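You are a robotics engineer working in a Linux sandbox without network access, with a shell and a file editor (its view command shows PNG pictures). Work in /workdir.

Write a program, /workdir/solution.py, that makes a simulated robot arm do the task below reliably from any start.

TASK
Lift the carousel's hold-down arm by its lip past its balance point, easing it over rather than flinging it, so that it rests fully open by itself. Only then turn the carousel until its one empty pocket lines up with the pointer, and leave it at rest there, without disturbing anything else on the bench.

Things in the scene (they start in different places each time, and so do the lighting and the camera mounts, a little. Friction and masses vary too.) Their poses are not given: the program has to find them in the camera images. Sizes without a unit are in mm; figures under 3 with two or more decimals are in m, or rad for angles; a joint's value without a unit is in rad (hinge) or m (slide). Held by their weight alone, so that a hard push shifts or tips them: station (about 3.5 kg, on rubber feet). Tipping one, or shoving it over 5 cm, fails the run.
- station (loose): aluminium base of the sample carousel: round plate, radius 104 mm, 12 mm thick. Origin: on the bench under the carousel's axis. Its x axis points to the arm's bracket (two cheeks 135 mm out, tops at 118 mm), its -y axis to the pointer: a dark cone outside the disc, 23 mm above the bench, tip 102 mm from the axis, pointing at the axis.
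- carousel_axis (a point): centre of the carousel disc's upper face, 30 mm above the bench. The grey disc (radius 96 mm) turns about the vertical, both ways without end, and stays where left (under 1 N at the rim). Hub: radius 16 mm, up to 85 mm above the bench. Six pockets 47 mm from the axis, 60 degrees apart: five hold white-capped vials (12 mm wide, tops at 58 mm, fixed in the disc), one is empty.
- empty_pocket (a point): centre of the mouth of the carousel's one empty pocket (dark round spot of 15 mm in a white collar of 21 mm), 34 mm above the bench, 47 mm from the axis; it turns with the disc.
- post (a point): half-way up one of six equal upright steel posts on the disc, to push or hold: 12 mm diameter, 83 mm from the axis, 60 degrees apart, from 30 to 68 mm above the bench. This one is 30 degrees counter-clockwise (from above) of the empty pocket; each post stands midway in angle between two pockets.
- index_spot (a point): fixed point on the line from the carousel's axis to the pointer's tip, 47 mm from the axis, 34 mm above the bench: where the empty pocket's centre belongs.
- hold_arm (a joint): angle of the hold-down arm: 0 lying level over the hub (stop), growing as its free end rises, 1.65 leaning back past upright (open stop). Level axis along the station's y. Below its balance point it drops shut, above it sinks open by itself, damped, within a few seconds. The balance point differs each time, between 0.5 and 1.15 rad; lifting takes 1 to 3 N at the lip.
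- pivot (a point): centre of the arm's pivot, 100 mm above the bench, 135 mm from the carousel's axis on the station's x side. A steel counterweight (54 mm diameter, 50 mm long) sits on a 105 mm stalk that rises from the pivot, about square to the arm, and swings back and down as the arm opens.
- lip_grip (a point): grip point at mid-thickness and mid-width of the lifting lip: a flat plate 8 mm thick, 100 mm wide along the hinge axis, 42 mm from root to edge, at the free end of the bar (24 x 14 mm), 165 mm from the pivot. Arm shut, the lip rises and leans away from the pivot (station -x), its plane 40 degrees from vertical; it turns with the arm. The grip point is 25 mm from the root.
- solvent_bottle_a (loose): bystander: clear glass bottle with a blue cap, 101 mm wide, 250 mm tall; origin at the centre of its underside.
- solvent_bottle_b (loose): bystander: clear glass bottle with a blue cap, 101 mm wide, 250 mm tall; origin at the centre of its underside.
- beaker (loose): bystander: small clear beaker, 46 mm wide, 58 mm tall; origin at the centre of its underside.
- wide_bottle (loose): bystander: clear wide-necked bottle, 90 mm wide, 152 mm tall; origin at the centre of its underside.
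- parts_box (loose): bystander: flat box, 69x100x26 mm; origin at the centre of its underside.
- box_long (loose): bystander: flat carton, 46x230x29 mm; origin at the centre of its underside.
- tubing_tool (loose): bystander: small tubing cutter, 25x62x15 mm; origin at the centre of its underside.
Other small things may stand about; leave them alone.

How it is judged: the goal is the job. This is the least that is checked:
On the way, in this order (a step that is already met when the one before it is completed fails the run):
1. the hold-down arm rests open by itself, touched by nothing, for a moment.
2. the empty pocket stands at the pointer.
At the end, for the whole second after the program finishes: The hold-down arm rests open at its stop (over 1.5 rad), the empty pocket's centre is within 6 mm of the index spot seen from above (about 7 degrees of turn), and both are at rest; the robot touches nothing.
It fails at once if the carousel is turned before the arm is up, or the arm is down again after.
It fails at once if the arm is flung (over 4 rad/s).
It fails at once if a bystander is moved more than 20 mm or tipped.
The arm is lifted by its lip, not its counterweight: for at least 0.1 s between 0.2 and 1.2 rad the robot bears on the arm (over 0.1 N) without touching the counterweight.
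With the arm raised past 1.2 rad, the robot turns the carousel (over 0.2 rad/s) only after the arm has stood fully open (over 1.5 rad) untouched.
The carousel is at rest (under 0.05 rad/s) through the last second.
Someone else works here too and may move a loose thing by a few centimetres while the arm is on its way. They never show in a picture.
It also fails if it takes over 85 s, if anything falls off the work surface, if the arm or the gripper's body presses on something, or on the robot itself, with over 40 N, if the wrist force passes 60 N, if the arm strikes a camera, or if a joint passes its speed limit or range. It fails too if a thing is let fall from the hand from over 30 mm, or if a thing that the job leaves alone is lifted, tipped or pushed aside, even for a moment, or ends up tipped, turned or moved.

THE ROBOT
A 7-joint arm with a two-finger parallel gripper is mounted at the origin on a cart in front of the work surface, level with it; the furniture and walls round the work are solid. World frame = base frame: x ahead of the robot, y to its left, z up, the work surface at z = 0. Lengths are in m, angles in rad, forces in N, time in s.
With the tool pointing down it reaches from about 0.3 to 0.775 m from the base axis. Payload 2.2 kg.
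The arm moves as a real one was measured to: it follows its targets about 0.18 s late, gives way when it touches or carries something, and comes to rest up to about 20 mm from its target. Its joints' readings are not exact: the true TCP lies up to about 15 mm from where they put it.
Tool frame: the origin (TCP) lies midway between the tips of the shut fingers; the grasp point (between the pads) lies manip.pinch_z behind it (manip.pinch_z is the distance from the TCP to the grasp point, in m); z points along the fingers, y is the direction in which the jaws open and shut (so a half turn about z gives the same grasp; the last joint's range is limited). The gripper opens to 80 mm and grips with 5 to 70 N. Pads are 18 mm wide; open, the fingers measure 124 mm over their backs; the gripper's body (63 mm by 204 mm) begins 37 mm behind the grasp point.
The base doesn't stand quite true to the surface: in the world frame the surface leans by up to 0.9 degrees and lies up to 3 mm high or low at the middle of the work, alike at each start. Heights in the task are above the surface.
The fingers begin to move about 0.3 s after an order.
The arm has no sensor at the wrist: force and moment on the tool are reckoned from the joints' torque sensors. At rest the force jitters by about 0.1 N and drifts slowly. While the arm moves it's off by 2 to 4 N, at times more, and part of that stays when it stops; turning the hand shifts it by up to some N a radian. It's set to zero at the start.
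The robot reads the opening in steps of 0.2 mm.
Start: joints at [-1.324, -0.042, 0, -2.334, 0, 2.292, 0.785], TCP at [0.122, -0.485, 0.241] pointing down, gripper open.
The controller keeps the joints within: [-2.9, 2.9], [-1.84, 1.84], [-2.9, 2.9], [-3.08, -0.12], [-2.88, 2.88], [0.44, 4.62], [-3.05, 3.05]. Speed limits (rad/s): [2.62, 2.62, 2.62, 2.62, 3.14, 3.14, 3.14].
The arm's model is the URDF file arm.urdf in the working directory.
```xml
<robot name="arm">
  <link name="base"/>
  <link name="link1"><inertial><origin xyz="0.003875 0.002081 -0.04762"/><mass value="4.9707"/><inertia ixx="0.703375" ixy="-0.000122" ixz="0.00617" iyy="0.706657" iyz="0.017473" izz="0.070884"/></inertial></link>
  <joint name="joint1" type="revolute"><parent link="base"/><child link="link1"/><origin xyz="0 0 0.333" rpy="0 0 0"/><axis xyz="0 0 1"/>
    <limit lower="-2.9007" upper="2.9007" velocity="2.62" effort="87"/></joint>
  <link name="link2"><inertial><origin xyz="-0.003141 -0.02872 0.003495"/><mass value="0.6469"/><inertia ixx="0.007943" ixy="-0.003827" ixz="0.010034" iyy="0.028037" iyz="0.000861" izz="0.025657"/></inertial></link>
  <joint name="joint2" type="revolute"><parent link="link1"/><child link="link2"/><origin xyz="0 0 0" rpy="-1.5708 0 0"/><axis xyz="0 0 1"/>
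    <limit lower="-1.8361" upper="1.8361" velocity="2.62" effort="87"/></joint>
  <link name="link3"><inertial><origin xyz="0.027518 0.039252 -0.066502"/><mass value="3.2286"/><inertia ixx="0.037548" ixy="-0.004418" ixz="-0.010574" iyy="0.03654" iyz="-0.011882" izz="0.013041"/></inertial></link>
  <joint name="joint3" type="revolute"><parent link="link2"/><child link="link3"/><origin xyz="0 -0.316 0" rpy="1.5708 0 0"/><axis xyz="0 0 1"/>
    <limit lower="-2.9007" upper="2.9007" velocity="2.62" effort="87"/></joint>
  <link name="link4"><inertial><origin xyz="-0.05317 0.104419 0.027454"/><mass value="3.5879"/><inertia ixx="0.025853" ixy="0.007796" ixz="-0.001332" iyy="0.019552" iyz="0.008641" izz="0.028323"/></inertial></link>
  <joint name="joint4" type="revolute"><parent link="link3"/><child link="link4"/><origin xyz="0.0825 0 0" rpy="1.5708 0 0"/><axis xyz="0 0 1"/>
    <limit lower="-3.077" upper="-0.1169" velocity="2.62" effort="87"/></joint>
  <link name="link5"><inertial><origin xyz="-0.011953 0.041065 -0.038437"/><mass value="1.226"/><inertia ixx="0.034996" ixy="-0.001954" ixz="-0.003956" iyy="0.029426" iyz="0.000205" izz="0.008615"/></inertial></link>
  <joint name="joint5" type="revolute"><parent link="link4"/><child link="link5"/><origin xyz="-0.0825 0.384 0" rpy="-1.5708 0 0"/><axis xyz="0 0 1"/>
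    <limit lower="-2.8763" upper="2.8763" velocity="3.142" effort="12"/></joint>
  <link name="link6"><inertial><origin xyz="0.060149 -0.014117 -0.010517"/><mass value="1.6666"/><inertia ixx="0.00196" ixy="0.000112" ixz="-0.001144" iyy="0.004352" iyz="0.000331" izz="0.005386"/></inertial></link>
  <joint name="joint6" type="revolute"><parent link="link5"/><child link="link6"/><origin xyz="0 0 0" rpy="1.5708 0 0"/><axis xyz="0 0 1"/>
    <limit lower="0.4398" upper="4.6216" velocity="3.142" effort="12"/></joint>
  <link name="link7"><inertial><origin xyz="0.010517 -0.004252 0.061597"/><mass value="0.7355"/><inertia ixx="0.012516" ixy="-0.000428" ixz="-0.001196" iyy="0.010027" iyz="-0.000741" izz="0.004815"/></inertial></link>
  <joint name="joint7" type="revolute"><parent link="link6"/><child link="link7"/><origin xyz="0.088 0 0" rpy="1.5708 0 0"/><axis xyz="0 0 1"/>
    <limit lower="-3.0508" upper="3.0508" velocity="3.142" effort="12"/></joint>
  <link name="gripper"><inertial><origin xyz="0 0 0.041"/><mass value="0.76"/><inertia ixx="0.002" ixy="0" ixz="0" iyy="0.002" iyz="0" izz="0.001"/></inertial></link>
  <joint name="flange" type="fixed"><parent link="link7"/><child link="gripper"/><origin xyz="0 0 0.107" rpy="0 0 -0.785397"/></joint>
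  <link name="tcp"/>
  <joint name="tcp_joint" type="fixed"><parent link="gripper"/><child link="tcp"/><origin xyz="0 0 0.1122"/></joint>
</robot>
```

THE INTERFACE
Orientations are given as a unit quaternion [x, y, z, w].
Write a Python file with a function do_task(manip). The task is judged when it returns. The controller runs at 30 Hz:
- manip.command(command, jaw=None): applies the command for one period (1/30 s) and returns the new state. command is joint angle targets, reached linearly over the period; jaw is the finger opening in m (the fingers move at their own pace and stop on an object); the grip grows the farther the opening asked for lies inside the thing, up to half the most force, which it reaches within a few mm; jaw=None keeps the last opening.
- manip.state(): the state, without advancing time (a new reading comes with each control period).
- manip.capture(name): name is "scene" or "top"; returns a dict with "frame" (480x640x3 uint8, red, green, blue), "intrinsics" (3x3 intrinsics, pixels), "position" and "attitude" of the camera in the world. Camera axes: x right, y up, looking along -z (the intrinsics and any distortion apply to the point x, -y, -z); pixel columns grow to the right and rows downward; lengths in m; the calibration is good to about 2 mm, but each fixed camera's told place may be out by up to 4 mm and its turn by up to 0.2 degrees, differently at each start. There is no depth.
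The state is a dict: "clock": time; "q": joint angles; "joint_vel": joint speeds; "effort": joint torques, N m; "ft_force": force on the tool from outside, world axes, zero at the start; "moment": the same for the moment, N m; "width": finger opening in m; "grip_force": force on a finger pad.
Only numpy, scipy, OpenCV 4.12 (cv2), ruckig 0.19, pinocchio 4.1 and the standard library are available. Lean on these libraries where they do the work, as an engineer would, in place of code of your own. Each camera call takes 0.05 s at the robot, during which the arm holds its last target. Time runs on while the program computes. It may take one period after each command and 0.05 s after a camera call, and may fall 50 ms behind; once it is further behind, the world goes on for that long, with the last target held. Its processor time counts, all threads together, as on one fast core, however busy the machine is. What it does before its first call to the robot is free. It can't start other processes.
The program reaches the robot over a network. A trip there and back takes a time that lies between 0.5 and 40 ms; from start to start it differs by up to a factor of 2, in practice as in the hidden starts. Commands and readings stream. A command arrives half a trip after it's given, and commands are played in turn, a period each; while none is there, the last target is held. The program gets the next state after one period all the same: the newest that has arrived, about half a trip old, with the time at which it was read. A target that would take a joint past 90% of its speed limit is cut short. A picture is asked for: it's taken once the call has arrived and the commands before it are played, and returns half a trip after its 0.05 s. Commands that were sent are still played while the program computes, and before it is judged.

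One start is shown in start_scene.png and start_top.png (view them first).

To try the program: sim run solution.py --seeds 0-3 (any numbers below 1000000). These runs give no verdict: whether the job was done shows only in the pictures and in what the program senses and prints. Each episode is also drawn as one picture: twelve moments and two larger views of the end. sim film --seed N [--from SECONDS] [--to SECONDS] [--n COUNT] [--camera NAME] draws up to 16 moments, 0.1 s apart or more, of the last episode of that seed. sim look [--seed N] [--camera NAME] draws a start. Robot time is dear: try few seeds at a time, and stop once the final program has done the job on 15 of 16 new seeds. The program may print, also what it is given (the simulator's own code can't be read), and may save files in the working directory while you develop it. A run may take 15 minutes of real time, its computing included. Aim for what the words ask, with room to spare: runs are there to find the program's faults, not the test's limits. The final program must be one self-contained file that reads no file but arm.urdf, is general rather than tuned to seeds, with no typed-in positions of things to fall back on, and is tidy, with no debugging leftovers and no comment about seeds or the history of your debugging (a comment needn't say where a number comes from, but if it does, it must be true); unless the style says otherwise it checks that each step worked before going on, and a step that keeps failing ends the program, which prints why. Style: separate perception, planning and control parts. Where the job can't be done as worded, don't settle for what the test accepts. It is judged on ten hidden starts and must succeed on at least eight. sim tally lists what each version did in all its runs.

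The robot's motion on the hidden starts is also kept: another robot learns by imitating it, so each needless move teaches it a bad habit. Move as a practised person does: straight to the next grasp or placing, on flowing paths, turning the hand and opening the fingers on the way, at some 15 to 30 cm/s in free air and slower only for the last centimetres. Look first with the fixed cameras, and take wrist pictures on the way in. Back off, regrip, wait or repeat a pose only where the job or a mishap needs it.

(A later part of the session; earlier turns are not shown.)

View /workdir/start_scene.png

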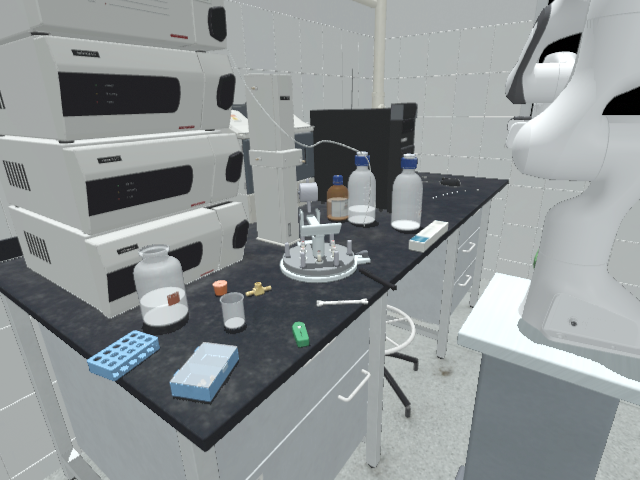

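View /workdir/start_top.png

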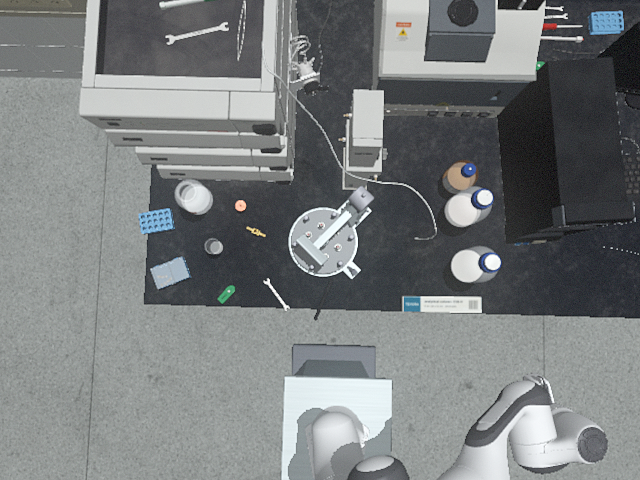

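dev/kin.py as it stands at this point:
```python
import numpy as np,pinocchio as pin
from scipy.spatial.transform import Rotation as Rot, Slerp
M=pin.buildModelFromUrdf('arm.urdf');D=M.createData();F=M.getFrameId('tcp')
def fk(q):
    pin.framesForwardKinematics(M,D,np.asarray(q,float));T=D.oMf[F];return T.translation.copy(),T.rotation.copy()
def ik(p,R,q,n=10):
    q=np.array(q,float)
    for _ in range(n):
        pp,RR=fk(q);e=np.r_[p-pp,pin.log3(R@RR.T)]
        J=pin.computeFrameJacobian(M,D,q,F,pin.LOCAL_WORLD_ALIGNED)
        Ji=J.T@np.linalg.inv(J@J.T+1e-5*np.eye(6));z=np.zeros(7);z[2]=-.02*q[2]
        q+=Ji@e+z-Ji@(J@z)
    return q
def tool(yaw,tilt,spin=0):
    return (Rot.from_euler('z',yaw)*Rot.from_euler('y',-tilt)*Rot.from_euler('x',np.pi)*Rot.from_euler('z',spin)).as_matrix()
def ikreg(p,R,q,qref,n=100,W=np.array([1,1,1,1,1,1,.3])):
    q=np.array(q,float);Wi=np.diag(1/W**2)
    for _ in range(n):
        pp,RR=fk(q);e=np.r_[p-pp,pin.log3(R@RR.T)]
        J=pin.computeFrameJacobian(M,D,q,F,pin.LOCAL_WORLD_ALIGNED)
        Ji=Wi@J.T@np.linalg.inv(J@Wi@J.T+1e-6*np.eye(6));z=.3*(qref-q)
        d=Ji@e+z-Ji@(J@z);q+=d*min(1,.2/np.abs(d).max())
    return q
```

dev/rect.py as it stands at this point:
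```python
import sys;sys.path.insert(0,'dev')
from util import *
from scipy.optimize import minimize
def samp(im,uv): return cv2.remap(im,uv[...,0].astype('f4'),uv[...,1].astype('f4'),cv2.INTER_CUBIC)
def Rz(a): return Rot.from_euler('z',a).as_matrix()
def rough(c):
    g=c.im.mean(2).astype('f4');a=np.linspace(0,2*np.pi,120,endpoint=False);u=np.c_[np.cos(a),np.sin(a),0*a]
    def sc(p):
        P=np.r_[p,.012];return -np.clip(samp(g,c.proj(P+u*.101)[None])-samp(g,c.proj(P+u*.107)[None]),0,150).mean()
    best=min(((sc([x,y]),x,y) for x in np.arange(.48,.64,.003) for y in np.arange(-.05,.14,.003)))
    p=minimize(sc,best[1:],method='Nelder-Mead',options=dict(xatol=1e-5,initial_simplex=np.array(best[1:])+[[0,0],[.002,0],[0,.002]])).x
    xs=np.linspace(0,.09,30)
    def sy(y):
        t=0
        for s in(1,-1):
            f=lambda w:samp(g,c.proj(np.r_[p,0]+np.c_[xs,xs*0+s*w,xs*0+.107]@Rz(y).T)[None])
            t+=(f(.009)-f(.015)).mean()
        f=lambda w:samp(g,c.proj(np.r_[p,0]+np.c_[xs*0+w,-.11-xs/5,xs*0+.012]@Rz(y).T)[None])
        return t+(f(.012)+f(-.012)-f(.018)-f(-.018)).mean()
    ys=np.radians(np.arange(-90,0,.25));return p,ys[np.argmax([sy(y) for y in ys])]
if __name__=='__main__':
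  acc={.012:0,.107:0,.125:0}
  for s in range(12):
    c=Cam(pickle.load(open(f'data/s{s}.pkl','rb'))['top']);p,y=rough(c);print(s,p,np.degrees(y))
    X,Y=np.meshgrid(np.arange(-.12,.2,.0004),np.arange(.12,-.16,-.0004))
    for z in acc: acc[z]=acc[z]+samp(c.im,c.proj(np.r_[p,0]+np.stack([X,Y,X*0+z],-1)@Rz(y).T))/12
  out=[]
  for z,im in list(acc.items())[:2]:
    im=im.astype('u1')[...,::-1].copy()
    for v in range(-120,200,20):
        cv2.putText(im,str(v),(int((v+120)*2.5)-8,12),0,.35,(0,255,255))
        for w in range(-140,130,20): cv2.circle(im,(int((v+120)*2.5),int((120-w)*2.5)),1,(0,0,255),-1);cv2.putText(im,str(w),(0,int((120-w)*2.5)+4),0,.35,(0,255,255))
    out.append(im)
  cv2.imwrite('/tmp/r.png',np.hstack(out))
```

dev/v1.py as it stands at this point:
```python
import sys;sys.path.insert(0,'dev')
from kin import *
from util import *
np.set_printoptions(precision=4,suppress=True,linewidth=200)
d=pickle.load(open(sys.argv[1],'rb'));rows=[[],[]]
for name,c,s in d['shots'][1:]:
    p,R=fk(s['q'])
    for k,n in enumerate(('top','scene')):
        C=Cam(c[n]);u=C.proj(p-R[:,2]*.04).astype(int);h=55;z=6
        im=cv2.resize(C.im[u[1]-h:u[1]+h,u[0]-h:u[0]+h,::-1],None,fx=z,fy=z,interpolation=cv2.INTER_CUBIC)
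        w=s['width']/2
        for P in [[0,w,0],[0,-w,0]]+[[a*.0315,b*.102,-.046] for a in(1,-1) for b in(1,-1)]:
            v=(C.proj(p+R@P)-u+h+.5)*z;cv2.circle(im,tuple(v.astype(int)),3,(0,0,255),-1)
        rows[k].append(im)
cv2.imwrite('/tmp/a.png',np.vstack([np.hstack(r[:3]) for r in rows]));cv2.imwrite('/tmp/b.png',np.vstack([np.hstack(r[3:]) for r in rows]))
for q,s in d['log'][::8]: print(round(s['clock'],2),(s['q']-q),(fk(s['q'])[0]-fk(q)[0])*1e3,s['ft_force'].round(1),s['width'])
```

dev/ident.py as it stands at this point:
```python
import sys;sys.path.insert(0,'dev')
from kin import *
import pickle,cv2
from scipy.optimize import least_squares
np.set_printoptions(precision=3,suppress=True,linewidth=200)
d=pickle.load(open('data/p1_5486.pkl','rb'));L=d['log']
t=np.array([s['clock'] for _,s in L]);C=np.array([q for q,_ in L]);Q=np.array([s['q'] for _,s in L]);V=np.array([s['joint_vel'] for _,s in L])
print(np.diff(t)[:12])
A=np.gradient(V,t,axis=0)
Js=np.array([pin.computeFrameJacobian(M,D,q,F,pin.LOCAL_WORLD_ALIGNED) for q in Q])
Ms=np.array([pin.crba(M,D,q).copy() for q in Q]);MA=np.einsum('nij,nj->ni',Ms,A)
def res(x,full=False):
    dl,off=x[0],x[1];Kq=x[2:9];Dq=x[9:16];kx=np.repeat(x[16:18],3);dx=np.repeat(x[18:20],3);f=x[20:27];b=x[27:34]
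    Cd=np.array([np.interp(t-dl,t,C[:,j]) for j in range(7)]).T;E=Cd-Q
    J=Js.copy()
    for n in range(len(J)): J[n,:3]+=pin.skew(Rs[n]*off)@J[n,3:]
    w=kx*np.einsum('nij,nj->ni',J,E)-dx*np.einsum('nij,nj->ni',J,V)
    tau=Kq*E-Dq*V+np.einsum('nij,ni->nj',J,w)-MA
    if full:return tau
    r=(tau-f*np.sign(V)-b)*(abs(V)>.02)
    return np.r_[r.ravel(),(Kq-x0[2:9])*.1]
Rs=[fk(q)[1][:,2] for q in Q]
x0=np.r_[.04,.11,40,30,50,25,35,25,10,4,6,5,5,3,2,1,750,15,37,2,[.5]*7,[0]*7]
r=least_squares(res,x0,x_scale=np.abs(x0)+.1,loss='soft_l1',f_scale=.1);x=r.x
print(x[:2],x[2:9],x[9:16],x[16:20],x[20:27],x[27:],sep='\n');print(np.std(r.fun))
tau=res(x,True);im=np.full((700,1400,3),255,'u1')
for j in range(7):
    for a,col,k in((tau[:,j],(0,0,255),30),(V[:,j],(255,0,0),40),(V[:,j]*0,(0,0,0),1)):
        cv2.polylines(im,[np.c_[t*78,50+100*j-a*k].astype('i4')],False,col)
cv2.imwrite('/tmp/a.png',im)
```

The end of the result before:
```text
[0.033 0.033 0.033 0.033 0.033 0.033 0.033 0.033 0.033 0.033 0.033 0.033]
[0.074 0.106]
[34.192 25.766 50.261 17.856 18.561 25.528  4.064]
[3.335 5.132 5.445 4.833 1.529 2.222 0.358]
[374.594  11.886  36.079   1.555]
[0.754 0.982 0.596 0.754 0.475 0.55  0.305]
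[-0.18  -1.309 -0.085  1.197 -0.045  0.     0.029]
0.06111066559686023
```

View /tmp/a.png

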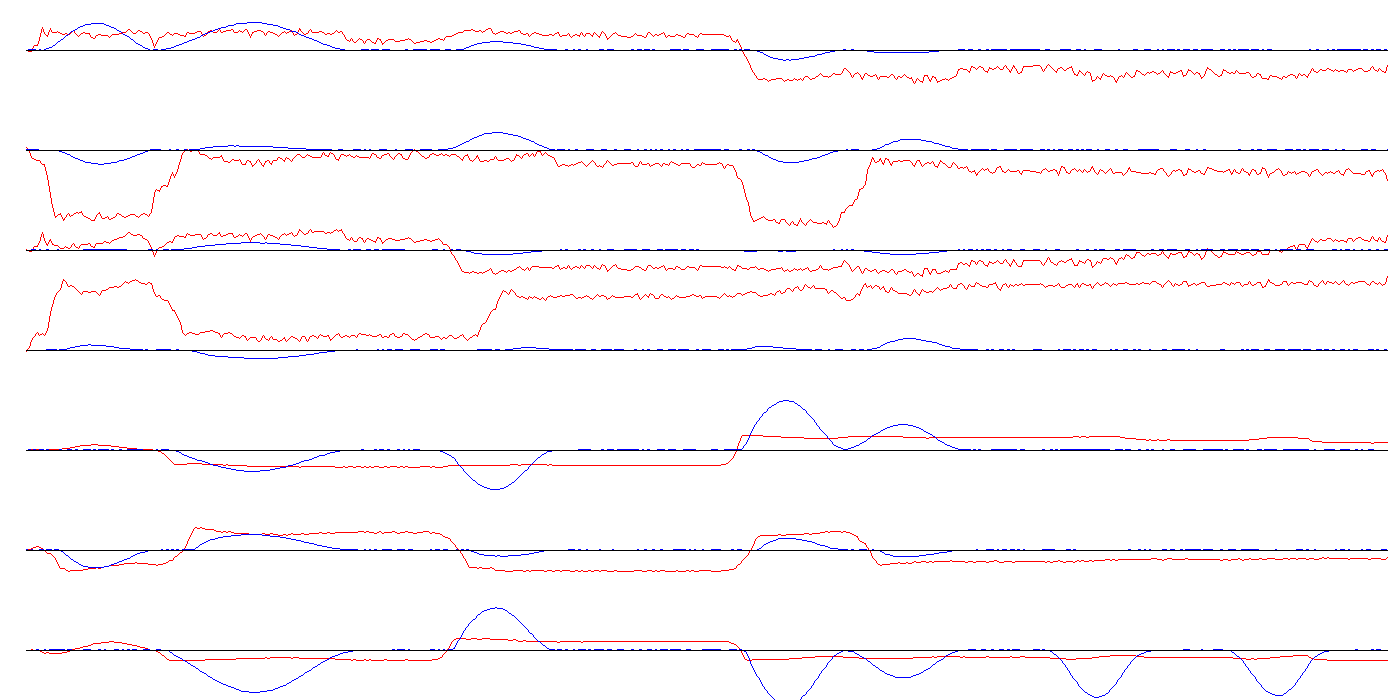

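```bash
cd /workdir; cat > dev/part_perception.py <<'E'
"""Open the carousel's hold-down arm, then turn the empty pocket to the pointer.

The fingertips slide under the lip and ease the arm over its balance point. When it is
seen to rest open, the hand grips the carousel's hub from above and turns it with the
wrist. The joint readings are not exact, so the hand is measured in the same pictures
as the station before each contact.

Parts: geometry, perception, planning, control, and the task that ties them together.
"""
from dataclasses import dataclass

import cv2
import numpy as np
import pinocchio as pin
import ruckig
from scipy.interpolate import CubicSpline
from scipy.spatial.transform import Rotation, RotationSpline

cv2.setNumThreads(1)


class TaskError(Exception):
    """A step has failed for good."""


# ======================================================================================
# Geometry (m, rad): station parts in the station's frame, hand parts in the tool frame
# ======================================================================================

PLATE_RADIUS, PLATE_TOP = 0.104, 0.012
DISC_RADIUS, DISC_TOP = 0.096, 0.030
HUB_RADIUS, HUB_TOP = 0.016, 0.085
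POCKET_CIRCLE, POCKET_TOP, VIAL_TOP = 0.047, 0.034, 0.058
POST_CIRCLE, POST_RADIUS, POST_TOP = 0.083, 0.006, 0.068
PITCH = np.pi / 3                        # between pockets, and between posts
POINTER_BEARING = -np.pi / 2
PIVOT = np.array([0.135, 0.0, 0.100])
LIP_ROOT = np.array([-0.165, 0.0, 0.0])  # from the pivot, arm shut
LIP_LEAN = np.radians(40)
LIP_LENGTH, LIP_WIDTH, LIP_THICKNESS = 0.042, 0.100, 0.008
OPEN_STOP = 1.65


def pose(position=(0, 0, 0), rotvec=(0, 0, 0)):
    return pin.SE3(pin.exp3(np.array(rotvec, float)), np.array(position, float))


def carry(frame, points):
    """Points given in `frame`, expressed in its parent."""
    return np.asarray(points) @ frame.rotation.T + frame.translation


def nudged(frame, step):
    """`frame` shifted by step[:3] and turned about its origin by step[3:], world axes."""
    return pin.SE3(pin.exp3(step[3:6]) @ frame.rotation, frame.translation + step[:3])


def heading(frame):
    return np.arctan2(frame.rotation[1, 0], frame.rotation[0, 0])


def wrap(angle):
    return (angle + np.pi) % (2 * np.pi) - np.pi


def on_circle(radius, bearings, z):
    bearings = np.asarray(bearings)
    return np.stack([radius * np.cos(bearings), radius * np.sin(bearings),
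                     np.full(bearings.shape, z)], axis=-1)


def box(xs, ys, zs):
    return np.array([(x, y, z) for x in xs for y in ys for z in zs])


def cylinder(radius, zs, sides):
    bearings = np.linspace(0, 2 * np.pi, sides, endpoint=False)
    return np.vstack([on_circle(radius, bearings, z) for z in zs])


def lip_frame(arm_angle):
    """Origin at the lip's root, z towards its edge, -x out of the face that is pushed."""
    return pose(PIVOT, (0, arm_angle, 0)) * pose(LIP_ROOT, (0, -LIP_LEAN, 0))


# Convex solids, as their vertices. Sizes that the task doesn't give are read from pictures.
PLATE = np.vstack([cylinder(PLATE_RADIUS, (0.0, PLATE_TOP), 72),
                   cylinder(DISC_RADIUS, (DISC_TOP,), 72)])
POINTER_TAB = box((-0.020, 0.020), (-0.140, -0.090), (0.0, PLATE_TOP))
BRACKET_FOOT = box((0.085, 0.170), (-0.038, 0.038), (0.0, PLATE_TOP))
POST = cylinder(POST_RADIUS, (DISC_TOP, POST_TOP), 12)
LIP = box((-LIP_THICKNESS / 2, LIP_THICKNESS / 2), (-LIP_WIDTH / 2, LIP_WIDTH / 2),
          (0.0, LIP_LENGTH))
HAND_BODY = np.vstack([box((-0.016, 0.016), (-0.094, 0.094), (-0.046,)),
                       box((-0.020, 0.020), (-0.094, 0.094), (-0.051, -0.100)),
                       box((-0.015, 0.015), (-0.101, 0.101), (-0.052, -0.100))])
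FINGER_PAD = box((-0.009, 0.009), (0.0, 0.007), (-0.018, 0.0))
WRIST_CAP = cylinder(0.036, (-0.295,), 36)   # the dark lid on the last joint's axis


# ======================================================================================
# Perception
# ======================================================================================

BRIGHT, DARK, EITHER = 1, -1, 0          # how a solid looks against its background
EDGE_CONTRAST = 8.0                      # grey levels per pixel that make a clear edge


class View:
    """One picture with its camera; `trim` is a small turn that corrects the camera."""

    def __init__(self, shot, trim=(0, 0, 0)):
        self.image = shot["frame"].astype(np.float32)
        self.intrinsics = np.asarray(shot["intrinsics"], float)
        self.position = np.asarray(shot["position"], float)
        self.axes = (Rotation.from_quat(shot["attitude"]).as_matrix()
                     @ np.diag([1.0, -1.0, -1.0]) @ pin.exp3(np.array(trim, float)))
        self.grey = cv2.cvtColor(self.image, cv2.COLOR_RGB2GRAY)
        self.slope = cv2.merge([cv2.Scharr(self.grey, -1, 1, 0, scale=1 / 32),
                                cv2.Scharr(self.grey, -1, 0, 1, scale=1 / 32)])

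    def project(self, points):
        rays = (points - self.position) @ self.axes @ self.intrinsics.T
        return rays[..., :2] / rays[..., 2:]

    def on_level(self, pixel, z):
        """The point at height z that shows at `pixel`."""
        ray = self.axes @ np.linalg.solve(self.intrinsics, [*pixel, 1.0])
        return self.position + ray * (z - self.position[2]) / ray[2]

    @staticmethod
    def sample(image, pixels):
        """Values of `image` at a two-dimensional array of pixel positions."""
        return cv2.remap(image, pixels.astype(np.float32), None, cv2.INTER_LINEAR)

    def edge_strength(self, pixels, normals, polarity):
        """Slope across the outline at pixels[i, :], less the slope along it."""
        slope = self.sample(self.slope, pixels)
        nx, ny, sign = normals[:, :1], normals[:, 1:], polarity[:, None]
        across = slope[..., 0] * nx + slope[..., 1] * ny
        along = slope[..., 0] * ny - slope[..., 1] * nx
        across = np.where(sign == EITHER, np.abs(across), -sign * across)
        return np.maximum(across - np.abs(along), 0)


@dataclass
class Outline:
    """Points on the silhouettes of some solids in one view, fixed in a common frame."""
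    view: View
    points: np.ndarray
    tangents: np.ndarray
    polarity: np.ndarray

    @classmethod
    def of(cls, view, frame, parts, spacing=2.0):
        """`parts` lists (vertices, polarity, filter for the points that can be seen)."""
        points, tangents, polarities = [], [], []
        for vertices, polarity, visible in parts:
            pixels = view.project(carry(frame, vertices))
            loop = cv2.convexHull(pixels.astype(np.float32), returnPoints=False).ravel()
            loop = np.append(loop, loop[0])
            arc = np.r_[0, np.cumsum(np.linalg.norm(np.diff(pixels[loop], axis=0), axis=1))]
            at = np.arange(spacing / 2, arc[-1], spacing)
            side = np.searchsorted(arc, at) - 1
            step = vertices[loop[side + 1]] - vertices[loop[side]]
            share = (at - arc[side]) / (arc[side + 1] - arc[side])
            spots = vertices[loop[side]] + share[:, None] * step
            keep = visible(spots) if visible else np.ones(len(spots), bool)
            points.append(spots[keep])
            tangents.append(step[keep])
            polarities.append(np.full(keep.sum(), polarity))
        return cls(view, np.vstack(points), np.vstack(tangents), np.concatenate(polarities))

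    def pixels(self, frame):
        return self.view.project(carry(frame, self.points))

    def normals(self, frame):
        """Outward unit normals in the picture."""
        along = self.view.project(carry(frame, self.points + 0.01 * self.tangents))
        along -= self.pixels(frame)
        return along[:, ::-1] * [1, -1] / np.linalg.norm(along, axis=1, keepdims=True)

    def support(self, frame, shifts=((0, 0),)):
        """Share of the outline (0 to 1) that lies on edges, for each shift in pixels."""
        pixels = self.pixels(frame)[:, None] + np.asarray(shifts)
        strength = self.view.edge_strength(pixels, self.normals(frame), self.polarity)
        return np.mean(strength / (strength + EDGE_CONTRAST), axis=0)

    def nearest_edges(self, frame, reach):
        """Normals, distances along them to the picture's edges, and the edges' weights."""
        normals = self.normals(frame)
        offsets = np.arange(-reach, reach + 0.25, 0.5)
        pixels = self.pixels(frame)[:, None] + offsets[:, None] * normals[:, None]
        strength = self.view.edge_strength(pixels, normals, self.polarity)
        peak = np.argmax(strength * np.exp(-0.5 * (offsets / reach) ** 2), axis=1)
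        inside = (peak > 0) & (peak < len(offsets) - 1)
        height = strength[np.arange(len(peak)), peak]
        crest = np.maximum(strength - 0.6 * height[:, None], 0)
        crest *= np.abs(offsets - offsets[peak][:, None]) <= 1
        distance = crest @ offsets / (crest.sum(axis=1) + 1e-9)
        return normals, distance, inside * height ** 2 / (height ** 2 + EDGE_CONTRAST ** 2)


def align(outlines, placement, start, spread, reaches=(2.5, 2.0, 1.5)):
    """Parameters that lay the outlines on the pictures' edges (robust Gauss-Newton).

    `placement` maps parameters to the outlines' frame; `spread` is their expected size.
    """
    x, spread = np.array(start, float), np.asarray(spread, float)
    for reach in reaches:
        frame = placement(x)
        moved = [placement(x + 1e-4 * unit) for unit in np.eye(len(x))]
        rows = []
        for outline in outlines:
            normals, distance, weight = outline.nearest_edges(frame, reach)
            here = outline.pixels(frame)
            slopes = [np.sum((outline.pixels(m) - here) * normals, axis=1) / 1e-4 for m in moved]
            rows.append(np.column_stack(slopes + [distance, weight]))
        rows = np.vstack(rows)
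        jacobian, distance, weight = rows[:, :-2], rows[:, -2], rows[:, -1]
        step = np.zeros(len(x))
        for _ in range(5):
            trust = weight / (1 + ((distance - jacobian @ step) / 0.5) ** 2)
            normal_matrix = jacobian.T @ (trust[:, None] * jacobian) + np.diag(spread ** -2)
            step = np.linalg.solve(normal_matrix, jacobian.T @ (trust * distance) - x / spread ** 2)
        x += step
    return x


def grid(reach, step, dimensions):
    axis = np.arange(-reach, reach + step / 2, step)
    return np.stack(np.meshgrid(*[axis] * dimensions, indexing="ij"), -1).reshape(-1, dimensions)


def best_shift(outlines, frame, shifts):
    """Which of the world `shifts` of `frame` the pictures support best."""
    total = np.zeros(len(shifts))
    for outline in outlines:
        centre = carry(frame, outline.points.mean(axis=0))
        moves = outline.view.project(centre + shifts) - outline.view.project(centre)
        reach = int(np.abs(moves).max()) + 1
        table = outline.support(frame, grid(reach, 1, 2)).reshape(2 * reach + 1, -1)
        total += View.sample(table.T.astype(np.float32), moves[:, None] + reach).ravel()
    return shifts[np.argmax(total)]


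def base_outline(view, station):
    """The station's plate, pointer tab and bracket foot against the dark bench."""
    def off_plate(p):
        return np.hypot(p[:, 0], p[:, 1]) > PLATE_RADIUS + 0.005

    def off_tabs(p):
        return ~(((p[:, 0] > 0) & (abs(p[:, 1]) < 0.042)) | ((p[:, 1] < 0) & (abs(p[:, 0]) < 0.024)))

    parts = [(PLATE, BRIGHT, off_tabs), (POINTER_TAB, BRIGHT, off_plate),
             (BRACKET_FOOT, BRIGHT, off_plate)]
    return Outline.of(view, station, parts)


def hand_outline(view, tool, opening):
    """The front of the gripper's body, its pads, and the wrist cap if that faces the view."""
    parts = [(HAND_BODY, EITHER, lambda p: p[:, 2] > -0.080)]
    for side in (1, -1):
        parts.append(((FINGER_PAD + [0, opening / 2, 0]) * [1, side, 1], EITHER, None))
    sight = tool.translation - view.position
    if sight @ tool.rotation[:, 2] > 0.95 * np.linalg.norm(sight):
        parts = [parts[0], (WRIST_CAP, DARK, None)]
    return Outline.of(view, tool, parts)
E
cat > dev/t1.py <<'E'
import sys,pickle,time;sys.path.insert(0,'dev')
from part_perception import *
from rect import rough,Cam
from kin import fk
np.set_printoptions(precision=2,suppress=True,linewidth=200)
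def draw(o,frame,h=55,z=6,c=None):
    px=o.pixels(frame);n=o.normals(frame);u=(px.mean(0) if c is None else c).astype(int)
    im=cv2.resize(o.view.image.astype('u1')[u[1]-h:u[1]+h,u[0]-h:u[0]+h,::-1],None,fx=z,fy=z,interpolation=cv2.INTER_CUBIC)
    for p,k in zip(px,n):
        v=(p-u+h+.5)*z;cv2.line(im,tuple(v.astype(int)),tuple((v+k*5).astype(int)),(0,255,0));cv2.circle(im,tuple(v.astype(int)),1,(0,0,255),-1)
    return im
if __name__=='__main__':
  ims=[]
  for s in range(12):
    d=pickle.load(open(f'data/s{s}.pkl','rb'));p,y=rough(Cam(d['top']));T,S=View(d['top']),View(d['scene'])
    st=pose([*p,0],[0,0,y]);o=base_outline(T,st);pl=lambda x:nudged(st,np.array([x[0],x[1],0,0,0,x[2]]))
    x=align([o],pl,[0,0,0],[.05,.05,.3]);st2=pl(x)
    os_=base_outline(S,st2);ax=S.axes
    sh=best_shift([os_],st2,grid(.016,.002,2)@ax[:,:2].T)
    pl2=lambda x:nudged(st2,np.r_[sh+ax[:,:2]@x[:2],ax[:,2]*x[2]])
    x2=align([os_],pl2,[0,0,0],[.05,.05,.1])
    print(s,x*[1e3,1e3,57.3],o.support(st2),(sh@ax[:,:2]+x2[:2])*1e3,x2[2]*57.3,os_.support(pl2(x2)))
    if s in(0,2,11):ims.append(np.vstack([draw(o,st2),draw(os_,pl2(x2))]))
  cv2.imwrite('/tmp/a.png',np.hstack(ims))
  d=pickle.load(open('data/p1_5486.pkl','rb'));ims=[]
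  for name,c,s in d['shots'][1:]:
    p,R=fk(s['q']);tool=pin.SE3(R,p);os_=[hand_outline(View(c[n]),tool,s['width']) for n in('top','scene')]
    t=time.time();sh=best_shift(os_,tool,grid(.024,.002,3));x=align(os_,lambda x:nudged(tool,x),np.r_[sh,0,0,0],[.015]*3+[.01]*3);f=nudged(tool,x)
    print(name,sh*1e3,x*1e3,[o.support(f) for o in os_],time.time()-t);ims.append(np.vstack([draw(o,f) for o in os_]))
  cv2.imwrite('/tmp/b.png',np.hstack(ims[:3]));cv2.imwrite('/tmp/c.png',np.hstack(ims[3:]))
E
python dev/t1.py
```

View /tmp/a.png

View /tmp/b.png

View /tmp/c.png

```text
0 [-1.09  1.14 -1.39] [0.85] [7.9  1.64] -0.8133877209612982 [0.59]
1 [ 0.34 -0.75  1.84] [0.84] [-0.12  1.03] -0.8217759569142121 [0.58]
2 [ 0.49  0.42 -1.99] [0.83] [3.8  6.75] -0.9418988243848577 [0.6]
3 [-1.55 -0.18 -1.81] [0.85] [-4.07 -0.56] -0.8742095336024235 [0.59]
4 [ 1.2   0.01 -2.34] [0.84] [-3.23 -2.46] -1.0454577000370726 [0.6]
5 [ 0.29 -0.26 -2.21] [0.85] [-4.55 -1.83] -0.9634929950960254 [0.6]
6 [-0.62  0.13 -1.67] [0.84] [-2.45 -1.37] -0.7406523763706668 [0.6]
7 [ 0.63  0.5  -2.19] [0.84] [4.63 2.99] -0.9160990264245393 [0.6]
8 [-1.38  0.43 -1.5 ] [0.84] [-3.2  -2.28] -0.897095802193637 [0.58]
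9 [ 0.87  1.11 -1.91] [0.85] [7.13 2.12] -0.48652371292575536 [0.62]
10 [-0.27 -0.08 -1.67] [0.84] [2.15 0.05] -0.759214855644468 [0.58]
11 [-0.68  0.21 -1.81] [0.83] [-3.12 -0.51] -0.9685208400751711 [0.6]
a [-4. -2. -4.] [-5.19 -1.63 -3.99 -4.71  5.05 -2.53] [array([0.6]), array([0.61])] 0.01740431785583496
b [-6. -2. -2.] [-4.38 -2.33 -1.52 -4.13  5.79 -4.05] [array([0.61]), array([0.48])] 0.015723228454589844
c [-6. -2.  0.] [-4.11 -1.93 -1.38 -3.11  4.83 -3.5 ] [array([0.61]), array([0.43])] 0.01566290855407715
d [-2.  2. -2.] [-3.07  1.64 -2.99 -0.93  5.53  0.47] [array([0.4]), array([0.46])] 0.015540361404418945
e [ 2. -4. -6.] [ 1.71 -0.82 -6.29 11.03  0.8  -4.88] [array([0.5]), array([0.36])] 0.014743566513061523
f [ 2. -4. -6.] [-0.13 -4.46 -8.    0.19  3.66 -1.22] [array([0.43]), array([0.35])] 0.014187097549438477
```

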